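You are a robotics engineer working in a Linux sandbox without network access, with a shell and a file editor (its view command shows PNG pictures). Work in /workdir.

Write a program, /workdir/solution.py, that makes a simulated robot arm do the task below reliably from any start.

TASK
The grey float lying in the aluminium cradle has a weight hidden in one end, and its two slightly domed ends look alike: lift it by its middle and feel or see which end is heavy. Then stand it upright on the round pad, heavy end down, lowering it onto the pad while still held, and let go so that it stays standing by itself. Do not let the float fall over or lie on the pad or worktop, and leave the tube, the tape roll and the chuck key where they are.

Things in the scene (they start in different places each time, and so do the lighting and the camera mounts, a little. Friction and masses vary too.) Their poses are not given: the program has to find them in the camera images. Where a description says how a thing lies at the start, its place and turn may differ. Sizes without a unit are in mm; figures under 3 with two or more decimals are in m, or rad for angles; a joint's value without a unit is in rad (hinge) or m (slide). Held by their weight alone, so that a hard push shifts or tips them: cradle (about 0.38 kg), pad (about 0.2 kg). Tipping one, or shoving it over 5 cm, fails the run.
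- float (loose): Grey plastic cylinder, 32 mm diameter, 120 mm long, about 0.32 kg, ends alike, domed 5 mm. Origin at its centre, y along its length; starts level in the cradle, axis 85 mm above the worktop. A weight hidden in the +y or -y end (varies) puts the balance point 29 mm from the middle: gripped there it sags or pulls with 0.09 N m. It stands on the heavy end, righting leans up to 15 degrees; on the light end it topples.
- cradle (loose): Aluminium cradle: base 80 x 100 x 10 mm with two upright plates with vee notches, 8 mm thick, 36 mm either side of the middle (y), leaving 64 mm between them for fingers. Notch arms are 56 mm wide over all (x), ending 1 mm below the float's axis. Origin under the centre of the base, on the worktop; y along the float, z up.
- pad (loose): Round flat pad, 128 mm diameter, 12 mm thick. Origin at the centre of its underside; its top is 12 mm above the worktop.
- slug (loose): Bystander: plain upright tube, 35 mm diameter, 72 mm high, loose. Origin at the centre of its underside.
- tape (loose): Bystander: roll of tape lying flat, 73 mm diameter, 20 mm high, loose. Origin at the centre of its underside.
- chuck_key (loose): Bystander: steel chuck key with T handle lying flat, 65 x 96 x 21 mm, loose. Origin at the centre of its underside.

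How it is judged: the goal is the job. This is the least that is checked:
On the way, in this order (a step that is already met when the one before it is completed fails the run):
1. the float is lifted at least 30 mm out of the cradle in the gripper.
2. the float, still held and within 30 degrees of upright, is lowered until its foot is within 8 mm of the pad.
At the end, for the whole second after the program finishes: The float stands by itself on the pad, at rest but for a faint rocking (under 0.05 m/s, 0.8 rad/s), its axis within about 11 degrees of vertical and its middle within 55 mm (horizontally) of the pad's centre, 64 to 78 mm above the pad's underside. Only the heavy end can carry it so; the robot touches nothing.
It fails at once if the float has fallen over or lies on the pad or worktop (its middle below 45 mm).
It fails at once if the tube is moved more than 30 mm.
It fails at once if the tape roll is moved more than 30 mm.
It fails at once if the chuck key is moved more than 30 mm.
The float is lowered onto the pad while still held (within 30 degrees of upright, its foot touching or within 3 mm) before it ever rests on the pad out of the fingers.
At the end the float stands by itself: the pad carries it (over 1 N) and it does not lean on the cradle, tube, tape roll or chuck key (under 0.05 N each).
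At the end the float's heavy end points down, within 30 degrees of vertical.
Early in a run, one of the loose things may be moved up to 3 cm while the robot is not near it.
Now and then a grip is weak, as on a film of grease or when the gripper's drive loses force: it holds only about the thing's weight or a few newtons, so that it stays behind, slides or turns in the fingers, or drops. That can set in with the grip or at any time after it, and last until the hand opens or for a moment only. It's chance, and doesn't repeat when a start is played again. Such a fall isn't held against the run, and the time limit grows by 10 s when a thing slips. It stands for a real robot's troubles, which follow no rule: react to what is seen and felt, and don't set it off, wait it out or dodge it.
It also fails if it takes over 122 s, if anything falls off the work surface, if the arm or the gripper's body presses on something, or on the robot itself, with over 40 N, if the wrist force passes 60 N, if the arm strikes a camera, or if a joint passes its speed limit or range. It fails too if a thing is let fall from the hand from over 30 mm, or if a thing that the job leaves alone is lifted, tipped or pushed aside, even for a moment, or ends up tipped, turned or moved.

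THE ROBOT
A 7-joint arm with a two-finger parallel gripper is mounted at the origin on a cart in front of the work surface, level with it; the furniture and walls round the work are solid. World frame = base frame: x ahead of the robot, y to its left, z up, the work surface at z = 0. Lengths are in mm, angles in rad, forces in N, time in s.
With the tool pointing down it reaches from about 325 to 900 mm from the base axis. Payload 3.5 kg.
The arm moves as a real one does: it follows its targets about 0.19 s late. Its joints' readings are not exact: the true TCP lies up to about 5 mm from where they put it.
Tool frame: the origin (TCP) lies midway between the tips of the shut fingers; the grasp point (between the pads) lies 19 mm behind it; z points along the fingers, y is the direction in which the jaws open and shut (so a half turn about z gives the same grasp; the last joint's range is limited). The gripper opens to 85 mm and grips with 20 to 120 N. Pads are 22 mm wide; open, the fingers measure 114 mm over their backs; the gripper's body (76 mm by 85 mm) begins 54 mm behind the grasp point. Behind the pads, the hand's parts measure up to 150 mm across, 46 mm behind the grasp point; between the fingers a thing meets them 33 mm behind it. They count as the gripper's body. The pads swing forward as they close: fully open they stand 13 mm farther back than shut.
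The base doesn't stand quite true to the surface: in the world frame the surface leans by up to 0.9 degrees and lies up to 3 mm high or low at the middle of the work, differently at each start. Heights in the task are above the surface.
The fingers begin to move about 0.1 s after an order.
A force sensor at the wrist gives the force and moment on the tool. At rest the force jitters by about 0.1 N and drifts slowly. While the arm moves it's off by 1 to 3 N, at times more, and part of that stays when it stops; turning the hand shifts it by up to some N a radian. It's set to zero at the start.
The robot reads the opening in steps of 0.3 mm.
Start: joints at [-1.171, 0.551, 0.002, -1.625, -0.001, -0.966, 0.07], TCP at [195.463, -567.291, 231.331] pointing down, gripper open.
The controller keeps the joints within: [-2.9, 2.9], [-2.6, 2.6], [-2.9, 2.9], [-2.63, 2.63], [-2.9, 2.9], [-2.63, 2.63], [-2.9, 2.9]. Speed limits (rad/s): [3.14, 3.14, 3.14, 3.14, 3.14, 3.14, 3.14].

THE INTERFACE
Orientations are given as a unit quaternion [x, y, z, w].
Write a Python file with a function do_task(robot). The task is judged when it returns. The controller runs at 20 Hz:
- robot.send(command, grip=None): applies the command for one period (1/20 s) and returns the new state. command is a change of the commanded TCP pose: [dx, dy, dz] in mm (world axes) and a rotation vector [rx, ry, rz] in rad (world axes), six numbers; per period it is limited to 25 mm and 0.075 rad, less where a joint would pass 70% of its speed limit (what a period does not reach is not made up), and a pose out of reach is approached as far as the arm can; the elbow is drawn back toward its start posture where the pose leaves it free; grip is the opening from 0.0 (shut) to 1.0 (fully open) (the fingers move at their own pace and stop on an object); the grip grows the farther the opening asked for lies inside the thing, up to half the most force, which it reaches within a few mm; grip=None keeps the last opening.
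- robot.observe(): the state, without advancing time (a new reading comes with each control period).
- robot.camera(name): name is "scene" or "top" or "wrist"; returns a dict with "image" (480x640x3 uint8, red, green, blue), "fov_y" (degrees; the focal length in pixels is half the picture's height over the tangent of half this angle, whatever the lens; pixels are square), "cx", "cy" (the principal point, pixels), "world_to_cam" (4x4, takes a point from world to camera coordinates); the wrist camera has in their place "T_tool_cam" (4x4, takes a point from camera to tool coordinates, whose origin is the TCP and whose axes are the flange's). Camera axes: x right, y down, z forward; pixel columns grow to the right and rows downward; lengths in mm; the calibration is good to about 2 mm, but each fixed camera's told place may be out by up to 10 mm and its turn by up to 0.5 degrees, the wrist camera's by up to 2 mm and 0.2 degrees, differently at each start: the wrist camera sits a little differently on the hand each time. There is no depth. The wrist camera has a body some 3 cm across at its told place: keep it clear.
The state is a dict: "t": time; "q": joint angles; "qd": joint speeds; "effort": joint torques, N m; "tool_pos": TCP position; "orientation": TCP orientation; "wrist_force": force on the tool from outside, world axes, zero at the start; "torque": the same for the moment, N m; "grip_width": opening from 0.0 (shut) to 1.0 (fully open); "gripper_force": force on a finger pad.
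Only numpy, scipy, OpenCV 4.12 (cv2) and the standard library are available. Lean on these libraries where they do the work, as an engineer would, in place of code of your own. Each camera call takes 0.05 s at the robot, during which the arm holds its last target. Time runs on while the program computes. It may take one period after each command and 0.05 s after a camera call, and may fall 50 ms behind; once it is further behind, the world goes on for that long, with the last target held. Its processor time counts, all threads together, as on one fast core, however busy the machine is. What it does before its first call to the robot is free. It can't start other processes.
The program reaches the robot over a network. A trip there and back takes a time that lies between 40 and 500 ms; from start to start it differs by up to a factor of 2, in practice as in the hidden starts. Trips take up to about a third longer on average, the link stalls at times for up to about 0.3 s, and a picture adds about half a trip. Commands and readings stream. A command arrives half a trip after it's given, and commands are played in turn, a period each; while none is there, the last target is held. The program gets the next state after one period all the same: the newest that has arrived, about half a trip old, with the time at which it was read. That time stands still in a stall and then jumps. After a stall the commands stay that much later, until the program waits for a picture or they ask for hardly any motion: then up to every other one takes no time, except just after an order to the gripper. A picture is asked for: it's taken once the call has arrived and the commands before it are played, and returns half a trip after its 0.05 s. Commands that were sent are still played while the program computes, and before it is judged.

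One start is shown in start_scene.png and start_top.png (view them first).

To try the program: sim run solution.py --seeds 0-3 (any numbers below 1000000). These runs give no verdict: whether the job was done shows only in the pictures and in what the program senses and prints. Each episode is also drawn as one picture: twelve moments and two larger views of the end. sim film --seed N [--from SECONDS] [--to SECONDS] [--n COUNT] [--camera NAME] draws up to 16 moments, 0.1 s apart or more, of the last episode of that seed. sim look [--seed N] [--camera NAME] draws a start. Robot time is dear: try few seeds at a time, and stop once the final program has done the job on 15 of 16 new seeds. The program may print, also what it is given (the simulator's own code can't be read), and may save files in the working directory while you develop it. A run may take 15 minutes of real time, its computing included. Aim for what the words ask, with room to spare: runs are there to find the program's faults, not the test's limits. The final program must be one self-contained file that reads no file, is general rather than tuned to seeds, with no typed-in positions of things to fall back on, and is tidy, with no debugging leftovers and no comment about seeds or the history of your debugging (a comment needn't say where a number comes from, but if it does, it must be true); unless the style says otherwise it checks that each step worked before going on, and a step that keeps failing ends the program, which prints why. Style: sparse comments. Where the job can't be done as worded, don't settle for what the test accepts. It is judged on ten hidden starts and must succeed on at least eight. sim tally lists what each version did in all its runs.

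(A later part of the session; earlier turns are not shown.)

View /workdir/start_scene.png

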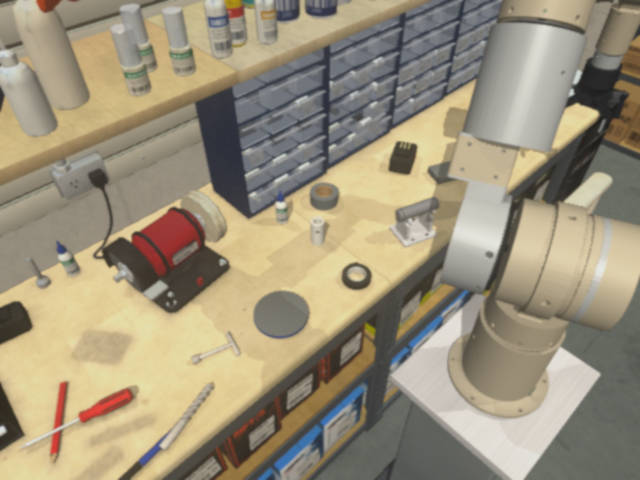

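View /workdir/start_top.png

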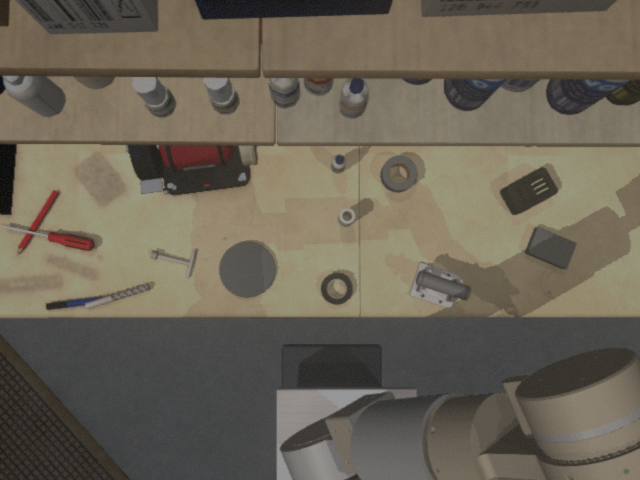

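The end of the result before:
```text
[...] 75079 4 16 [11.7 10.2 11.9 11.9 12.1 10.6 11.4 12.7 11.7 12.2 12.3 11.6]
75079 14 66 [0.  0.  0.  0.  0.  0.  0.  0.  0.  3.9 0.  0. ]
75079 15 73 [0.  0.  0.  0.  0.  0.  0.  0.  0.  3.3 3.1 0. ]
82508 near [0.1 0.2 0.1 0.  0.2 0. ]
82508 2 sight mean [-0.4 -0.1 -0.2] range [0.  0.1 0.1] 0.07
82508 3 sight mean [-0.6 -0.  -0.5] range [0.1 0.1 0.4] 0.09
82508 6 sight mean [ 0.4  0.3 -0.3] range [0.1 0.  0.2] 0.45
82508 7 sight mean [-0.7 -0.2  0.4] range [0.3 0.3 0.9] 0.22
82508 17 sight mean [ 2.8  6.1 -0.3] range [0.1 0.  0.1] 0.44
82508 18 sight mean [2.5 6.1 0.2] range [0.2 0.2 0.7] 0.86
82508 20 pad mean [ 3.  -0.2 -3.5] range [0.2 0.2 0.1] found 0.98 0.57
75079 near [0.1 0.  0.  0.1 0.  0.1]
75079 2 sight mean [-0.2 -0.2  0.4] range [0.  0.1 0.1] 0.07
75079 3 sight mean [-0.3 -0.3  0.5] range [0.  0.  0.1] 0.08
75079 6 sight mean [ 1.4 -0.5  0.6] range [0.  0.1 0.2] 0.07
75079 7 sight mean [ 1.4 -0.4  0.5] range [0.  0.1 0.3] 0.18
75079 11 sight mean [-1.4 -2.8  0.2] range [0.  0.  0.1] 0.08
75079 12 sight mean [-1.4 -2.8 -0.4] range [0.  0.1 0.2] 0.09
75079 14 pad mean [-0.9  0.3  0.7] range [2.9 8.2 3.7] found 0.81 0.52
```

```bash
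cd /workdir && cat vis.py arm.py job.py | grep -v '#DBG' > solution.py; awk 'length>120{print FNR}' solution.py; python3 -m pyflakes solution.py; wc solution.py; cat solution.py | head -480
```

```bash
cd /workdir && sed -n '481,1200p' solution.py
```

```text
  912  5177 42185 solution.py
"""Stand the weighted float on the pad, heavy end down.

The float is first lifted a little with the hand upright, to feel its heavy end, and put back. It is
then gripped at a slant, so that the hand stays clear of the worktop once the float is upright.
"""
import copy
import itertools

import cv2
import numpy as np
from scipy.ndimage import map_coordinates
from scipy.optimize import least_squares
from scipy.spatial.transform import Rotation as Rot

RADIUS, HALF, DOME, RING = 16.0, 60.0, 5.0, 49.7
AXIS_HEIGHT = 85.0
BASE_HALF_WIDTH, BASE_HALF_LENGTH, BASE_TOP = 40.0, 50.0, 10.0
PAD_RADIUS, PAD_TOP = 64.0, 12.0
FULL_OPENING = 85.0
UP = np.array([0.0, 0.0, 1.0])
BENCH_LOW, BENCH_HIGH = np.array([300.0, -560.0]), np.array([640.0, 560.0])
SIDE, END, LINE = range(3)


class Trouble(Exception):
    """A step did not work."""


def unit(v):
    return v / np.maximum(np.linalg.norm(v, axis=-1, keepdims=True), 1e-9)


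def direction(heading, dip=0.0):
    return np.array([np.cos(heading) * np.cos(dip), np.sin(heading) * np.cos(dip), -np.sin(dip)])


def heading_of(axis):
    return np.arctan2(axis[1], axis[0])


def dip_of(axis):
    return np.arctan2(-axis[2], np.hypot(axis[0], axis[1]))


def grid(low, high, cell):
    return np.stack(np.meshgrid(*(np.arange(a, b + 0.1, cell) for a, b in zip(low, high)), indexing="ij"), -1)


# ---- Seeing ----

class View:
    """A picture with its camera's pose in the world frame."""

    def __init__(self, shot, state):
        self.tool, self.opening = None, state["grip_width"] * FULL_OPENING
        if "T_tool_cam" in shot:
            self.tool = np.eye(4)
            self.tool[:3, :3] = Rot.from_quat(state["orientation"]).as_matrix()
            self.tool[:3, 3] = state["tool_pos"]
            pose = self.tool @ np.asarray(shot["T_tool_cam"])
        else:
            pose = np.linalg.inv(shot["world_to_cam"])
        self.rot, self.eye = pose[:3, :3], pose[:3, 3]
        self.size = np.array(shot["image"].shape[1::-1])
        self.focal = self.size[1] / 2 / np.tan(np.radians(shot["fov_y"]) / 2)
        self.centre = np.array([shot["cx"], shot["cy"]])
        # Logarithms make contrasts, and the worktop's colour, much the same in light and in shadow.
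        log = np.log(cv2.GaussianBlur(shot["image"].astype(np.float32), (0, 0), 0.8) + 12)
        self.light = log.mean(axis=2)
        self.yellow = (log[..., 0] + log[..., 1]) / 2 - log[..., 2]

    def project(self, points):
        cam = (points - self.eye) @ self.rot
        return self.centre + self.focal * cam[..., :2] / np.maximum(cam[..., 2:], 1.0)

    def at_height(self, point, height):
        """The point at that height on the same line of sight."""
        return self.eye + (point - self.eye) * (height - self.eye[2]) / (point[2] - self.eye[2])

    def colour_only(self):
        view = copy.copy(self)
        view.light = np.zeros_like(self.light)
        return view

    def shows(self, points):
        """Which points lie in the picture, clear of the hand."""
        uv = self.project(points)
        shown = np.all((uv > 3) & (uv < self.size - 4), axis=1)
        if self.tool is not None:
            eye, local = ((p - self.tool[:3, 3]) @ self.tool[:3, :3] for p in (self.eye, points))
            rays = eye + np.linspace(0.1, 1, 40)[:, None, None] * (local - eye)
            x, y, z = np.abs(rays[..., 0]), np.abs(rays[..., 1]), rays[..., 2]
            gap = self.opening / 2 - 4
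            body = (x < 42) & (z < -105) & (y < 75)
            links = (x < 20) & (z < -35) & (y > np.interp(z, [-68, -35], [6, gap])) & (y < 75)
            pads = (x < 15) & (z < 2) & (y > gap) & (y < gap + 29)
            shown &= ~(body | links | pads).any(axis=0)
        return shown

    def greyness(self):
        """Per pixel, from 0 to 1: greyer and darker than the worktop, but not black."""
        cells = grid(BENCH_LOW, BENCH_HIGH, 8).reshape(-1, 2)
        bench = np.c_[cells, np.zeros(len(cells))]
        light, yellow = (sample(c, self.project(bench[self.shows(bench)])) for c in (self.light, self.yellow))
        wood = yellow >= np.median(yellow)
        dark = np.percentile(light[wood], 75) - self.light
        grey = 1 - self.yellow / np.median(yellow[wood])
        return ((grey - 0.25) / 0.2).clip(0, 1) * ((dark - 0.1) / 0.2).clip(0, 1) * ((1.8 - dark) / 0.3).clip(0, 1)


def sample(channel, uv):
    cols, rows = (np.rint(uv[..., i]).astype(int).clip(0, channel.shape[1 - i] - 1) for i in (0, 1))
    return channel[rows, cols]


def float_outline(centre, axis, eye):
    """Points on the float's silhouette and rings as seen from eye, their normals and their kinds."""
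    along = (eye - centre) @ axis
    radial = eye - centre - along * axis
    toward = unit(radial)
    side = np.cross(axis, toward)
    reach = max(np.linalg.norm(radial), RADIUS + 0.1)
    limb = np.arccos(RADIUS / reach)
    marks = []
    for sign in (1, -1):
        normal = np.cos(limb) * toward + sign * np.sin(limb) * side
        marks += [(s * axis + RADIUS * normal, normal, SIDE) for s in np.linspace(-1, 1, 24) * (HALF - DOME - 2)]
        # Each dome is half a unit sphere, squashed along the axis.
        basis = np.array([toward, side, sign * axis])
        size = np.array([RADIUS, RADIUS, DOME])
        seen = np.array([reach, 0, sign * along - HALF + DOME]) / size
        far = np.linalg.norm(seen)
        turn = np.linspace(-np.pi, np.pi, 28, endpoint=False)[:, None]
        rim = np.cos(turn) * [-seen[2] / far, 0, seen[0] / far] + np.sin(turn) * [0, 1, 0]
        marks += [(sign * (HALF - DOME) * axis + (p * size) @ basis, unit(p / size) @ basis, END)
                  for p in seen / far ** 2 + np.sqrt(1 - far ** -2) * rim if p[2] > 0]
        if abs(along) < 2 * reach < 700:
            marks += [(sign * RING * axis + RADIUS * (np.cos(a) * toward + np.sin(a) * side), axis, LINE)
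                      for a in np.linspace(-0.7, 0.7, 14) * limb]
    points, normals, kinds = map(np.array, zip(*marks))
    return centre + points, normals, kinds


def pad_outline(centre, axis, eye):
    normals = unit(np.cross(axis, [direction(a) for a in np.linspace(0, 2 * np.pi, 72, endpoint=False)]))
    points = centre + PAD_RADIUS * normals
    facing = ((eye - points) * normals).sum(axis=1, keepdims=True) > 0
    return points - facing * PAD_TOP * axis, normals, np.full(len(points), SIDE)


def cradle_outline(seat, axis, eye):
    """The edge of the cradle's base, from the pose of a float lying in it."""
    side, top = np.cross(UP, axis), seat - (AXIS_HEIGHT - BASE_TOP) * UP
    marks = []
    for sign, u in itertools.product((1, -1), np.linspace(-0.9, 0.9, 16)):
        marks.append((top + sign * BASE_HALF_WIDTH * side + u * BASE_HALF_LENGTH * axis, sign * side, SIDE))
        marks.append((top + sign * BASE_HALF_LENGTH * axis + u * BASE_HALF_WIDTH * side, sign * axis, END))
    points, normals, kinds = map(np.array, zip(*marks))
    facing = ((eye - points) * normals).sum(axis=1, keepdims=True) > 0
    return points - facing * BASE_TOP * UP, normals, kinds


def edge_strength(d_light, d_yellow):
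    """Outside an outline it is usually brighter or yellower."""
    return np.maximum(d_light, -0.4 * d_light).clip(0, 0.3) + 0.2 * np.abs(d_light) + 2.5 * d_yellow.clip(0)


def find_edges(view, points, normals, kinds, span):
    """For each outline point: its pixel, the outward direction, and the best edge's offset and strength."""
    uv = view.project(points)
    out = unit(view.project(points + 0.5 * normals) - uv)
    steps = np.arange(-span - 3, span + 3.1, 0.5)
    line = (uv[:, None] + steps[:, None] * out[:, None]).transpose(2, 0, 1)[::-1]
    light, yellow = (map_coordinates(c, line, order=1, mode="nearest") for c in (view.light, view.yellow))
    inner, outer = np.s_[:, 4:-8], np.s_[:, 8:-4]
    is_line = (kinds == LINE)[:, None]
    valley = (np.minimum(light[:, :-12], light[:, 12:]) - light[:, 6:-6]).clip(0)
    strength = np.where(is_line, valley, edge_strength(light[outer] - light[inner], yellow[outer] - yellow[inner]))
    sharpness = np.where(is_line, valley, np.abs(np.exp(light[outer]) - np.exp(light[inner])))
    steps = steps[6:-6]
    best = (strength * (1 - 0.5 * (steps / span) ** 2)).argmax(axis=1)[:, None]
    near = np.clip(best + np.arange(-3, 4), 0, len(steps) - 1)
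    weight = np.take_along_axis(sharpness * strength, near, 1) ** 2 + 1e-12
    return uv, out, np.average(steps[near], axis=1, weights=weight), np.take_along_axis(strength, best, 1)[:, 0]


def fit_outline(view, outline, centre, axis, slack, spans):
    """Move a shape until its outline lies on the picture's edges; return centre, axis and the share found.

    The columns of slack are the guess's likely errors, as a shift (mm) and a turn (rad).
    """
    start, axis_start, error = centre, axis, np.zeros(slack.shape[1])
    for span in spans:
        points, normals, kinds = outline(centre, axis, view.eye)
        uv, out, offset, strength = find_edges(view, points, normals, kinds, span)
        shown = view.shows(points)
        keep = shown & (strength > 0.05)
        model = (points - centre)[keep] @ cv2.Rodrigues(slack[3:] @ error)[0]
        edges = (uv + offset[:, None] * out)[keep]

        def misfit(trial):
            moved = start + slack[:3] @ trial + model @ cv2.Rodrigues(slack[3:] @ trial)[0].T
            gaps = ((view.project(moved) - edges) * out[keep]).sum(axis=1) / max(span / 6, 0.6)
            return np.r_[np.sign(gaps) * np.sqrt(np.log1p(gaps ** 2)), trial]

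        error = least_squares(misfit, error, method="lm", max_nfev=60).x
        centre, axis = start + slack[:3] @ error, Rot.from_rotvec(slack[3:] @ error).apply(axis_start)
    hit = shown & (np.abs(offset) < (1.3 if view.tool is not None else 0.9)) & (strength > 0.06)
    shares = [hit[group].sum() / max(shown[group].sum(), 12) for group in (kinds == SIDE, kinds != SIDE) if group.any()]
    return centre, axis, np.prod(shares) ** (1 / len(shares))


def best_fit(view, outline, guesses, slack, spans=(16, 10, 6, 4, 4), enough=0.8):
    """Try the guesses in turn, with a narrow search and a wide one, until one fits well."""
    best = None, None, -1.0
    for count, (guess, search) in enumerate(itertools.product(guesses, ((5, 4, 4, 4), spans))):
        fit = fit_outline(view, outline, *guess[:2], slack, search)
        if fit[2] > best[2] + 0.05:
            best = fit
        if best[2] > max(0.93 - 0.02 * count, enough):
            break
    return best


def scattered(centre, axis, step):
    """Guesses round a pose, nearest first."""
    shifts = sorted(grid((-2, -2), (2, 2), 1).reshape(-1, 2), key=np.linalg.norm)[:21]
    return [(centre + step * np.r_[shift, 0], axis) for shift in shifts]


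def world_slack(shift, height, lean, yaw):
    return np.diag([shift, shift, height, lean, lean, yaw])


def spot_pad(top):
    """The pad's place in the top picture, and how clearly it stands out."""
    cells = grid(BENCH_LOW, BENCH_HIGH, 2)
    grey = sample(top.greyness(), top.project(np.dstack([cells, np.full(cells.shape[:2], PAD_TOP)])))
    r = np.linalg.norm(grid((-80, -80), (80, 80), 2), axis=2) - PAD_RADIUS
    disc, rim = r < -2, (r > 2) & (r < 14)
    score = cv2.filter2D(grey, -1, disc / disc.sum() - rim / rim.sum(), borderType=cv2.BORDER_REPLICATE)
    return np.r_[cells.reshape(-1, 2)[score.argmax()], PAD_TOP], score.max()


def lying(*heights):
    return [(height, direction(turn)) for height in heights for turn in np.radians(np.arange(0, 180, 7.5))]


def leaning(height, dip):
    return [(height, direction(turn, np.radians(dip))) for turn in np.radians(np.arange(0, 360, 15))]


STANDING = [(HALF, -UP), (HALF + PAD_TOP, -UP)]


def search_float(view, cells, poses, count):
    """Score the poses at every cell by a coarse outline; return the best guesses with their scores."""
    grey, found = view.greyness(), []
    along = np.linspace(0.05, 0.95, 6)[:, None, None]
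    for height, axis in poses:
        centres = np.c_[cells, np.full(len(cells), height)]
        centres = centres[sample(grey, view.project(centres)) > 0.3]
        if not len(centres):
            continue
        a, b = (view.project(centres + s * (HALF - DOME) * axis) for s in (-1, 1))
        scale = view.focal / ((centres - view.eye) @ view.rot[:, 2:])
        ahead = unit(b - a)
        aside = ahead[:, ::-1] * [1, -1]
        spine = a + along * (b - a)
        bulge = np.hypot(RADIUS * unit(centres - view.eye) @ axis, DOME)[:, None] * scale
        tips = np.array([-0.4, 0, 0.4])[:, None, None] * RADIUS * scale * aside
        parts = [(spine + s * RADIUS * scale * aside, s * aside) for s in (-1, 1)]
        parts += [(end + tips + s * bulge * ahead, s * ahead) for s, end in ((-1, a), (1, b))]
        shares = []
        for edge, out in parts:
            steps = (sample(c, edge + 4 * scale * out) - sample(c, edge - 4 * scale * out)
                     for c in (view.light, view.yellow))
            shares.append((edge_strength(*steps) / 0.3).clip(0, 1).mean(axis=0))
        score = np.mean(shares, axis=0) + np.min(shares[:2], axis=0) + sample(grey, spine).mean(axis=0)
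        found += [(score[i], centres[i], axis) for i in np.argsort(-score)[:40]]
    guesses = []
    for score, centre, axis in sorted(found, key=lambda f: -f[0]):
        if all(np.linalg.norm(centre - c) > 20 or abs(axis @ a) < 0.9 for c, a, _ in guesses):
            guesses.append((centre, axis, score))
        if len(guesses) == count:
            break
    return guesses


def spot_floats(top, poses, earlier=None):
    """Places where the float may be, likeliest first; given an earlier picture, only places that changed."""
    cells = grid(BENCH_LOW, BENCH_HIGH, 4).reshape(-1, 2)
    if earlier:
        change = top.light - earlier.light
        change = cv2.GaussianBlur(np.abs(change - np.median(change)), (0, 0), 4)
        cells = cells[sample(change, top.project(np.c_[cells, np.full(len(cells), 40)])) > 0.07]
    places = []
    for centre, axis, score in search_float(top, cells, poses, 16):
        centre, axis, found = fit_outline(top, float_outline, centre, axis, world_slack(5, 1, 0.01, 0.15), (4, 3, 3))
        places.append((centre, axis, score + found))
    return sorted(places, key=lambda place: -place[2])


# ---- Moving ----

# A hand pose is [x, y, z, heading, roll, tilt]: the grip point, the heading of the camera's side of
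# the hand, a roll about that heading, and a tilt that dips the camera's side.
GRIP_POINT = np.array([0.0, 0.0, -16.0])
JOINT_AXES = np.array([[0, 0, 1], [0, 1, 0], [0, 0, 1], [0, -1, 0], [0, 0, 1], [0, -1, 0], [0, 0, 1.0]])
LINKS = np.array([[0, 0, 343.9], [0, 117.3, 0], [0, -94.3, 526.5], [0, 0, 0],
                  [0, -64.3, 392.1], [0, 0, 0], [0, 0, 337.9]])
JOINT_LIMITS = np.array([2.9, 2.6, 2.9, 2.63, 2.9, 2.63, 2.9])
SHELF_FRONT, SHELF_BOTTOM = 600.0, 470.0  # the fixed shelves overhang the back of the bench
PERIOD = 0.05
CREEP, TOUCH_FORCE = 0.12, 1.5  # mm a period, N


def rotation(pose):
    return Rot.from_euler("ZXY", [pose[3], pose[4] + np.pi, -pose[5]])


def tcp(pose):
    return pose[:3] - rotation(pose).apply(GRIP_POINT)


def shifted(pose, shift):
    return pose + np.r_[shift, 0, 0, 0]


def backed_off(pose, distance):
    return shifted(pose, rotation(pose).apply([0, 0, -distance]))


def between(start, end, share):
    """A pose on the way from start to end, which bends away from the base where that is too near."""
    pose = start + (end - start) * share
    nearest = min(360.0, np.hypot(*start[:2]), np.hypot(*end[:2]))
    pose[:2] *= max(1.0, nearest / np.hypot(*pose[:2]))
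    return pose


def kinematics(q):
    """Joint origins and the TCP, the tool's rotation matrix, and the Jacobian (metres)."""
    frame, origins, axes = np.eye(3), [np.zeros(3)], []
    for axis, link, angle in zip(JOINT_AXES, LINKS, q):
        axes.append(frame @ axis)
        frame = frame @ cv2.Rodrigues(axis * angle)[0]
        origins.append(origins[-1] + frame @ link)
    origins, axes = np.array(origins), np.array(axes)
    return origins, frame * [-1, -1, 1], np.c_[np.cross(axes, origins[-1] - origins[:-1]) / 1000, axes].T


def room_at(q, origins, jacobian):
    """The least of the margins to the joints' limits, the shelf over the bench and the arm's own base."""
    elbow = origins[3] + np.outer([0, LINKS[2, 1]], jacobian[3:, 3]) + [40, 0, 0]
    forearm = np.linspace(origins[4], origins[4] + LINKS[4, 2] * jacobian[3:, 4], 8)
    x, _, z = np.vstack([elbow, forearm, origins[5]]).T
    shelf = np.hypot((SHELF_FRONT - x).clip(0), (SHELF_BOTTOM - z).clip(0)).min()
    return min((JOINT_LIMITS - np.abs(q)).min(), (shelf - 70) / 120, (np.hypot(*origins[5, :2]) - 270) / 200)


class Arm:
    def __init__(self, robot):
        self.robot = robot
        self.state = robot.observe()
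        self.rest_q = np.array(self.state["q"])
        turn = Rot.from_quat(self.state["orientation"])
        heading, roll, tilt = (turn * Rot.from_euler("X", np.pi)).as_euler("ZXY")
        self.pose = np.r_[self.state["tool_pos"] + turn.apply(GRIP_POINT), heading, roll, tilt]
        self.home = self.pose.copy()
        self.trip = 0.5

    def step(self, command=(0,) * 6, grip=None):
        self.state = self.robot.send(list(command), grip)
        return self.state

    def rehearse(self, path):
        """Model the controller along a path: the least room left (rad, or its like), and each leg's joint rate."""
        q, last, room, rates = np.array(self.state["q"]), self.pose, np.inf, []
        for goal in path:
            count = 4 + int(max(np.abs(goal - last)[3:].max() / 0.2, np.linalg.norm((goal - last)[:3]) / 60))
            track = [q]
            for share in np.arange(1, count + 1) / count:
                pose = between(last, goal, share)
                place, turn = tcp(pose), rotation(pose).as_matrix()
                for _ in range(2):
                    origins, frame, jacobian = kinematics(q)
                    error = np.r_[(place - origins[-1]) / 1000, cv2.Rodrigues(turn @ frame.T)[0].ravel()]
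                    pull = 0.1 * np.r_[0, (self.rest_q - q)[1:6], 0]
                    damped = jacobian @ jacobian.T + 1e-5 * np.eye(6)
                    q = q + pull + jacobian.T @ np.linalg.solve(damped, error - jacobian @ pull)
                room = min(room, room_at(q, origins, jacobian))
                track.append(q)
            rates.append(np.abs(np.diff(track, axis=0)).max() * count)
            last = goal
        return room, rates

    def rank(self, paths, penalties):
        """The path that leaves the arm most room, its penalty taken off; and that room."""
        rooms = np.array([self.rehearse(path + path[-1:])[0] for path in paths])
        best = np.argmax(np.minimum(rooms, 0.3) - np.where(rooms < 0, 9, penalties))
        return paths[best], rooms[best]

    def choose(self, paths, penalties):
        path, room = self.rank(paths, penalties)
        if room < 0:
            raise Trouble("the arm has no room for the next move")
        return path

    def go(self, pose):
        self.step(np.r_[tcp(pose) - tcp(self.pose), (rotation(pose) * rotation(self.pose).inv()).as_rotvec()])
        self.pose = pose

    def move(self, *path, speed=240.0, watch=None):
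        """Follow the poses given, easing in and out and rounding the corners."""
        track = [self.pose]
        for goal, rate in zip(path, self.rehearse(path)[1]):
            start, change = track[-1], goal - track[-1]
            duration = max(np.linalg.norm(change[:3]) / speed, np.linalg.norm(change[3:]) / 1.1, rate / 1.6)
            count = int(duration / PERIOD) + 1
            track += [between(start, goal, share) for share in np.arange(1, count + 1) / count]
        window = np.hanning(min(len(track) + 4, 13))[1:-1]
        track = np.pad(track, ((len(window) - 2, len(window) - 1), (0, 0)), mode="edge")
        for pose in np.transpose([np.convolve(column, window / window.sum(), "valid") for column in track.T]):
            self.go(pose)
            if watch:
                watch()

    def settle(self):
        """Wait until the commands sent have been played and the readings show the arm at rest."""
        due = self.state["t"] + self.trip + 0.25
        while self.step()["t"] < due + 1.5:
            twist = kinematics(self.state["q"])[2] @ self.state["qd"]
            if self.state["t"] > due and np.linalg.norm(twist * [1000, 1000, 1000, 150, 150, 150]) < 5:
                break

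    def trim(self):
        """Take out the difference between the pose wanted and the pose read at rest."""
        error = np.r_[tcp(self.pose) - self.state["tool_pos"],
                      (rotation(self.pose) * Rot.from_quat(self.state["orientation"]).inv()).as_rotvec()]
        count = 2 + int(max(np.linalg.norm(error[:3]) / 3, np.linalg.norm(error[3:]) / 0.02))
        for _ in range(count):
            self.step(error / count)

    def grip(self, opening):
        """Order an opening and wait for the fingers to stop."""
        widths = [self.width()]
        due = self.step(grip=opening)["t"] + 3
        while self.state["t"] < due:
            last = self.state["t"]
            if self.step()["t"] > last:
                widths.append(self.width())
            begun = abs(widths[-1] - widths[0]) > 3 or abs(widths[-1] - opening * FULL_OPENING) < 3
            if begun and len(widths) > 5 and np.ptp(widths[-5:]) < 0.5:
                break

    def loosen(self):
        """Part the fingers slowly, and only a little, so that what they hold gets no kick."""
        width = self.width()
        for opening in np.r_[np.linspace(width - 4, width + 6, 30), np.full(14, width + 6)]:
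            self.step(grip=opening / FULL_OPENING)

    def width(self):
        return self.state["grip_width"] * FULL_OPENING

    def feel(self, count=8):
        """The wrist's force and moment, averaged."""
        return np.mean([np.r_[s["wrist_force"], s["torque"]] for s in (self.step() for _ in range(count))], axis=0)

    def look(self, name):
        asked = self.state["t"]
        shot = self.robot.camera(name)
        self.state = self.robot.observe()
        self.trip = np.clip(min(self.trip, (self.state["t"] - asked) / 1.3), 0.1, 0.6)
        return View(shot, self.state)

    def touch_down(self, reach):
        """Creep down until the wrist feels support; tell whether it did."""
        free, lag = self.feel(5)[2], self.state["tool_pos"][2] - tcp(self.pose)[2]
        steps = int(reach / CREEP)
```

```text
        for i in range(steps + int((self.trip + 0.3) / PERIOD)):
            self.go(shifted(self.pose, -CREEP * UP * (i < steps)))
            if self.state["wrist_force"][2] - free > TOUCH_FORCE:
                overshoot = self.state["tool_pos"][2] - tcp(self.pose)[2] - lag
                self.go(shifted(self.pose, np.clip(overshoot + 0.1, 0, 3) * UP))
                return True
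        return False


# ---- The job ----

SLANT = np.radians(30)
HOVER, TRIAL_LIFT, CARRY_HEIGHT, LOW = 85.0, 12.0, 165.0, 45.0
SETBACK = 3.0  # the float goes back this far toward its light end, to keep its balance point between the notches
OPEN, NARROW, SHUT = 0.85, 0.62, 0.0
SENSOR = np.array([0.0, 0.0, -200.0])  # the point about which the wrist reads moments
TOP_ERROR = np.array([25.0, 25.0, 10.0])
SEEN, CLEAR_MATCH = 0.6, 3.5
ATTEMPTS, LAST_LOOK = 6, 114.0


def windings(heading):
    """The equivalents of a heading that the last joint might reach."""
    return [h for h in heading + 2 * np.pi * np.arange(-2, 3) if abs(h) < 3.9]


def either_way(axis):
    return windings(heading_of(axis)) + windings(heading_of(-axis))


def aligned(heading, axis):
    """The heading of an axis, nearest to the one given."""
    return heading + np.angle(np.exp(1j * (heading_of(axis) - heading)))


def raised(pose, height=CARRY_HEIGHT):
    return np.r_[pose[:2], max(pose[2], height), pose[3:]]


def is_level(axis):
    return abs(dip_of(axis)) < np.radians(7)


def is_upright(axis):
    return abs(dip_of(axis)) > np.radians(75)


class Job:
    def __init__(self, robot):
        self.arm = Arm(robot)
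        self.first_top = None
        self.pad = None
        self.top_error = np.zeros(3)
        self.seat = None  # centre and axis of a float lying in the cradle
        self.heavy = None  # direction of the heavy end, while the float is known to lie as it was weighed
        self.held = None  # the float's centre in the tool frame, and its angle from the tool's x toward z
        self.left_at = None  # where the float was last seen resting, unless it has been dropped since
        self.aloft = self.placed = False

    def say(self, text):
        print(f"[{self.arm.state['t']:5.1f} s] {text}")

    # Finding things

    def find_pad(self, top):
        pad, clarity = spot_pad(top)
        if self.pad is None and clarity < 0.5:
            raise Trouble("the pad is not in sight")
        if self.pad is None or (clarity > 0.8 and np.linalg.norm(pad - self.pad) < 60):
            self.pad = pad

    def look_down(self, centre, axis=UP):
        """Hover over a place, with the jaws across the axis if that is level, and take a wrist picture."""
        arm = self.arm
        axis = axis if is_level(axis) else centre
        headings = either_way(axis)
        height = max(centre[2] + HOVER, CARRY_HEIGHT)
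        paths = [[np.r_[centre[:2], height, h, 0, 0]] for h in headings]
        arm.move(arm.choose(paths, [0.05 * abs(h - arm.pose[3]) for h in headings])[0])
        arm.settle()
        view = arm.look("wrist")
        arm.trim()
        return view

    def float_near(self, view, centre, reach):
        cells = centre[:2] + grid((-reach, -reach), (reach, reach), 4).reshape(-1, 2)
        best, best_found = None, 0.7
        for poses, lean in ((lying(AXIS_HEIGHT), 0.02), (lying(RADIUS, RADIUS + PAD_TOP), 0.01),
                            (STANDING + leaning(55, 50) + leaning(75, 20), 0.15)):
            centre, axis, found = best_fit(view, float_outline, search_float(view, cells, poses, 6),
                                           world_slack(5, 6, lean, 0.15))
            if found > best_found and view.shows(float_outline(centre, axis, view.eye)[0]).mean() > 0.7:
                best, best_found = (centre, axis), found
            if best_found > 0.85:
                break
        return best

    def find_float(self):
        """Find the float; the hand ends above it."""
        if self.seat is None:
            top = self.first_top = self.survey()
            pose, place = self.inspect(spot_floats(top, lying(AXIS_HEIGHT)))
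            if pose[0][2] < LOW:
                self.say("the float lies on the worktop, not in the cradle")
            height = RADIUS if pose[0][2] < LOW else AXIS_HEIGHT
            self.seat, self.top_error = pose, np.clip(pose[0] - top.at_height(place, height), -TOP_ERROR, TOP_ERROR)
            return pose

        if self.left_at is not None and np.linalg.norm(self.left_at - self.seat[0]) > 100:
            pose = self.float_near(self.look_down(self.left_at), self.left_at, 56)
            if pose:
                return pose

        view = self.look_down(*self.seat)
        pose = self.float_near(view, self.seat[0], 120)
        if pose and is_level(pose[1]) and abs(pose[0][2] - self.seat[0][2]) < 6:
            if np.linalg.norm(pose[0] - self.seat[0]) > 25:
                self.heavy = None
            self.seat = pose
            return pose
        self.heavy = None
        *cradle, found = best_fit(view.colour_only(), cradle_outline, scattered(*self.seat, 12),
                                  world_slack(8, 1, 0.005, 0.15), enough=0.7)
        if found > SEEN:
            self.seat = cradle
        if pose:
            return pose

        fallen = lying(RADIUS + PAD_TOP / 2) + STANDING
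        places = spot_floats(self.arm.look("top"), fallen, self.first_top)
        if not places or places[0][2] < CLEAR_MATCH:
            places = spot_floats(self.survey(), fallen, self.first_top)
        return self.inspect(places)[0]

    def survey(self):
        """Take a top picture with the arm out of the way."""
        if not np.allclose(self.arm.pose, self.arm.home):
            self.arm.move(self.arm.home)
            self.arm.settle()
        top = self.arm.look("top")
        self.find_pad(top)
        return top

    def inspect(self, places):
        """Look closely at the likeliest places; return the float's pose and the place that led to it."""
        tried = []
        for place, axis, _ in places:
            if len(tried) == 3 or any(np.linalg.norm(place - other) < 50 for other in tried):
                continue
            centre = place + self.top_error
            try:
                view = self.look_down(centre, axis)
            except Trouble:
                continue
            tried.append(place)
            pose = self.float_near(view, centre, 56)
            if pose:
                return pose, place
        raise Trouble("the float is not in sight within reach")

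    def sight(self, centre, axis):
        """Measure again a float that is not held."""
        self.arm.settle()
        lean = 0.01 if is_level(axis) else 0.05
        centre, axis, found = best_fit(self.arm.look("wrist"), float_outline, scattered(centre, axis, 8)[:9],
                                       world_slack(4, 4, lean, 0.05))
        if found < SEEN:
            raise Trouble("the float is not where it was expected")
        self.left_at = centre
        return centre, axis

    def check_hold(self, tolerance=3.0):
        """See how the float sits in the fingers; return the picture and the slip (mm, at the float's end)."""
        self.arm.settle()
        view = self.arm.look("wrist")
        self.watch_grip()
        frame, origin = view.tool[:3, :3], view.tool[:3, 3]
        centre, angle = self.held
        guesses = []
        for turn, slide in sorted(grid((-3, -3), (3, 6), 1).reshape(-1, 2), key=np.linalg.norm):
            if abs(turn * slide) <= 6:
                axis = direction(0, -angle - 0.22 * turn)
                guesses.append((origin + frame @ (centre + 9 * slide * axis), frame @ axis))
        slack = np.kron(np.eye(2), frame) @ np.diag([4, 2, 3, 0.002, 0.1, 0.01])
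        place, axis, found = best_fit(view, float_outline, guesses, slack, enough=0.75)
        place, seen_angle = (place - origin) @ frame * [1, 0, 1], -dip_of(axis @ frame)
        slip = max(np.linalg.norm(place - centre), HALF * abs(seen_angle - angle))
        if found < SEEN or slip < tolerance:
            return view, 0.0
        self.say(f"the float has moved {slip:.0f} mm in the fingers")
        self.held = place, seen_angle
        return view, slip

    # Handling

    def watch_grip(self):
        if self.arm.width() < 1.4 * RADIUS:
            self.aloft, self.left_at = False, None
            raise Trouble("the float has slipped out of the fingers")

    def held_centre(self):
        return tcp(self.arm.pose) + rotation(self.arm.pose).apply(self.held[0])

    def hand_for(self, centre, heading, dip, roll=0.0):
        """The hand pose that puts the held float at centre, its end on the camera's side dipping as given."""
        pose = np.r_[centre, heading, roll, dip - self.held[1]]
        return shifted(pose, rotation(pose).apply(GRIP_POINT - self.held[0]))

    def grasp(self, centre, axis, path):
        """Close on the float's middle, axis toward the camera's side; return its pose and the unloaded wrench."""
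        arm = self.arm
        *way, pose = path
        low = centre[2] < LOW

        def aimed():
            return np.r_[centre + 9 * low * UP, pose[3] if is_upright(axis) else aligned(pose[3], axis), pose[4:]]

        def watch_force():
            if np.linalg.norm(arm.state["wrist_force"] - free) > 9:
                raise Trouble("the hand met something on its way to the float")

        arm.step(grip=NARROW if low else OPEN)
        arm.move(*way, backed_off(aimed(), 45))
        centre, axis = self.sight(centre, axis)
        arm.trim()
        free = arm.feel(3)[:3]
        arm.move(aimed(), speed=45, watch=watch_force)
        centre, axis = self.sight(centre, axis)
        watch_force()
        unloaded = arm.feel()
        arm.grip(SHUT)
        if not 1.6 * RADIUS < arm.width() < 2.3 * RADIUS:
            raise Trouble(f"the fingers closed to {arm.width():.0f} mm, not on the float")
        to_tool = Rot.from_quat(arm.state["orientation"]).inv()
        self.held = to_tool.apply(centre - arm.state["tool_pos"]) * [1, 0, 1], -dip_of(to_tool.apply(axis))
        return centre, axis, unloaded

    def weak(self):
        return self.arm.state["gripper_force"] < 35

    def set_down(self, pose, gap):
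        """Go to gap above the pose and creep down; tell whether the float was felt to land."""
        self.arm.move(shifted(pose, gap * UP), speed=50, watch=self.watch_grip)
        self.arm.settle()
        return self.arm.touch_down(gap + 7) or self.weak()

    def put_back(self, pose, gap=2.0):
        self.set_down(pose, gap)
        self.aloft = False

    def trial_lift(self, centre, axis, unloaded):
        """Lift the float a little; return how far along its axis the balance point lies from the middle."""
        arm = self.arm
        rest, angle, self.aloft = arm.pose, self.held[1], True
        arm.move(shifted(rest, TRIAL_LIFT * UP), speed=40, watch=self.watch_grip)
        _, slip = self.check_hold()
        load = arm.feel() - unloaded
        weight = -load[2]
        lever = rotation(arm.pose).apply(self.held[0] - SENSOR)
        moment = 1000 * load[3:] - np.cross(lever, -weight * UP)
        felt = weight < 2 or self.weak()
        if felt or slip > 9:
            sag = np.clip((self.held[1] - angle) / 0.1, -1, 1) * is_level(axis)
            self.put_back(self.hand_for(centre - SETBACK * sag * axis, rest[3], dip_of(axis), rest[4]),
                          2 if felt else 2 + min(slip, 12))
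            raise Trouble("the grip does not hold the float firmly")
        return moment @ np.cross(UP, axis) / weight / max(1 - axis[2] ** 2, 0.1)

    def let_go(self, distance):
        self.arm.grip(OPEN if self.arm.pose[2] > LOW else NARROW)
        self.aloft = False
        self.arm.move(backed_off(self.arm.pose, distance), speed=90)

    def weigh(self, centre, axis):
        """Feel which end is heavy, and leave the float in the cradle, lying so that it can be gripped at a slant."""
        arm = self.arm
        cradled = np.linalg.norm(centre - self.seat[0]) < 5
        headings = either_way(axis)
        paths = [[np.r_[centre[:2], arm.pose[2], h, 0, 0], np.r_[centre, h, 0, 0]] for h in headings]
        path = arm.choose(paths, [0.05 * abs(h - arm.pose[3]) for h in headings])
        centre, axis, unloaded = self.grasp(centre, axis * np.sign(axis @ direction(path[-1][3])), path)
        if cradled:
            self.seat = centre, axis
        seat, along = self.seat
        choices = [(heavy, arm.rank(*self.slanted_paths(seat, heavy))[1]) for heavy in (along, -along)]
        rest = arm.pose
        offset = self.trial_lift(centre, axis, unloaded)
        self.say(f"the balance point lies {offset:+.0f} mm from the middle")
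        side = np.sign(offset)
        heavy = max(choices, key=lambda c: min(c[1], 0.25) + 0.12 * (cradled and c[0] @ axis * side > 0))[0]
        if cradled and (heavy @ axis * side > 0 or abs(offset) < 12):
            self.seat = centre - SETBACK * side * axis, axis
            self.put_back(shifted(rest, self.seat[0] - centre))
        else:
            self.lay_in_cradle(heavy, side, AXIS_HEIGHT + 28 if cradled else CARRY_HEIGHT)
        self.let_go(70)
        if abs(offset) < 12:
            raise Trouble("the heavy end could not be told")
        self.heavy = heavy

    def lay_in_cradle(self, heavy, side, height):
        """Lay the held float, heavy on the given side of the hand, with that end pointing along heavy."""
        arm = self.arm
        centre = self.seat[0] - 2 * SETBACK * heavy
        paths = [[raised(arm.pose, height), raised(self.hand_for(centre, h, 0), height)]
                 for h in windings(heading_of(side * heavy))]
        arm.move(*arm.choose(paths, np.zeros(len(paths))), watch=self.watch_grip)
        _, slip = self.check_hold()
        arm.trim()
        self.seat, self.left_at = (centre, heavy), centre
        if not self.set_down(self.hand_for(centre, arm.pose[3], 0), 5 + min(slip, 8)):
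            raise Trouble("the cradle was not felt under the float")

    def slanted_paths(self, centre, axis):
        """Ways to a slanted grip, with the camera on the side of the heavy end, to which axis points."""
        if is_upright(axis):
            headings = np.radians([-120, -100, -80, 80, 100, 120])
            poses = [np.r_[centre, h, 0, np.pi / 2 - SLANT] for h in headings]
            gaps = [np.linalg.norm((centre + 110 * direction(h) - self.seat[0])[:2]) for h in headings]
            penalties = [max(0, 150 - gap) / 50 + 0.2 * (h * centre[1] < 0) for h, gap in zip(headings, gaps)]
        else:
            rolls = np.radians([-24, -12, 0, 12, 24] if is_level(axis) and centre[2] > LOW else [0])
            poses = [np.r_[centre, h, roll, dip_of(axis) - SLANT] for h in windings(heading_of(axis)) for roll in rolls]
            penalties = [0.2 * abs(pose[4]) for pose in poses]
        height = centre[2] + 70 if is_level(axis) else CARRY_HEIGHT
        paths = []
        for pose in poses:
            back = backed_off(pose, 75)
            paths.append([np.r_[centre[:2], height, pose[3], 0, 0], raised(back, height), back, pose])
        return paths, penalties

    def carry_path(self, pad):
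        """The way to hover over the pad, the arm on the side away from the cradle."""
        start = raised(self.arm.pose)
        outward = np.sign(pad[1] - self.seat[0][1])
        paths, penalties = [], []
        for turn in np.radians([-15, 0, 15, 30]):
            hover = self.hand_for(pad + (HALF + 48) * UP, outward * (np.pi / 2 + turn), np.pi / 2)
            turned = np.r_[0.3 * start[:2] + 0.7 * hover[:2], CARRY_HEIGHT, hover[3], 0, 0]
            paths += [[start, raised(hover), hover], [start, np.r_[start[:4], 0, 0], turned, raised(hover), hover]]
            penalties += [0.2 * abs(turn), 0.2 * abs(turn) + 0.04]
        return self.arm.choose(paths, penalties)

    def pick_up(self, centre, axis):
        arm = self.arm
        centre, axis, unloaded = self.grasp(centre, axis, arm.choose(*self.slanted_paths(centre, axis)))
        rest = arm.pose
        offset = self.trial_lift(centre, axis, unloaded)
        if offset < 0 and not is_upright(axis):
            self.put_back(rest)
            self.heavy = None
            raise Trouble("the heavy end is not where it was thought to be")

    def stand(self):
        """Carry the held float to the pad, lower it until it touches, and let go."""
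        arm = self.arm
        pad = self.pad + self.top_error
        arm.move(*self.carry_path(pad), watch=self.watch_grip)
        heading = arm.pose[3]

        view, slip = self.check_hold()
        arm.trim()
        seen, _, found = best_fit(view, pad_outline, scattered(pad, UP, 16), world_slack(10, 4, 0.012, 0.001),
                                  (30, 16, 10, 6, 4, 4), 0.7)
        pad, gap = (seen, 6) if found > 0.5 else (pad, 12)
        gap = np.clip(self.held_centre()[2] - HALF - pad[2], 1, gap + min(slip, 8))
        for limit in np.radians([5, 8, 12]):
            touched = self.set_down(self.hand_for(pad + HALF * UP, heading, np.pi / 2), gap)
            _, slip = self.check_hold(tolerance=7)
            centre = self.held_centre()
            lean = abs(arm.pose[5] + self.held[1] - np.pi / 2)
            if not touched and not slip:
                pad = pad - gap * UP
            elif lean < limit:
                break
            gap = 4
        else:
            raise Trouble("the float could not be brought to rest upright on the pad")
        arm.loosen()
        self.let_go(80)
        self.pad, self.placed = pad - self.top_error, True
        self.watch_standing(centre)

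    def off_centre(self, centre):
        return np.linalg.norm((centre - self.pad - self.top_error)[:2])

    def watch_standing(self, centre):
        """Look at the float until its rocking has died down."""
        track = []
        for _ in range(12):
            seen, axis = self.sight(centre, -UP)
            track.append(seen)
            if (len(track) > 2 and np.ptp(track[-3:], axis=0).max() < 3) or self.arm.state["t"] > LAST_LOOK:
                break
        if not is_upright(axis) or self.off_centre(seen) > 45:
            raise Trouble("the float did not stay standing on the pad")
        self.say(f"the float stands on its heavy end, {self.off_centre(seen):.0f} mm from the pad's centre, "
                 f"leaning about {90 - np.degrees(dip_of(axis)):.0f} degrees")

    def attempt(self):
        centre, axis = self.find_float()
        if self.placed and is_upright(axis) and self.off_centre(centre) < 45:
            return self.say("the float stands on the pad")
        if abs(dip_of(axis)) > np.radians(30):
            axis = -axis * np.sign(axis[2])
        else:
            if self.heavy is None:
                self.weigh(centre, axis)
                self.find_pad(self.arm.look("top"))
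            centre, axis = self.seat
            axis = axis * np.sign(axis @ self.heavy)
        self.pick_up(centre, axis)
        self.stand()

    def run(self):
        troubles = []
        while True:
            try:
                return self.attempt()
            except Trouble as trouble:
                troubles.append(str(trouble))
            if self.aloft:
                return self.say(f"stopping with the float in the hand: {troubles[-1]}")
            self.say(troubles[-1])
            self.let_go(50 if self.arm.pose[2] < 140 else 0)
            self.arm.move(raised(self.arm.pose))
            if troubles.count(troubles[-1]) == 3 or len(troubles) == ATTEMPTS:
                return self.say(f"giving up after {len(troubles)} attempts: {troubles[-1]}")


def do_task(robot):
    Job(robot).run()
```

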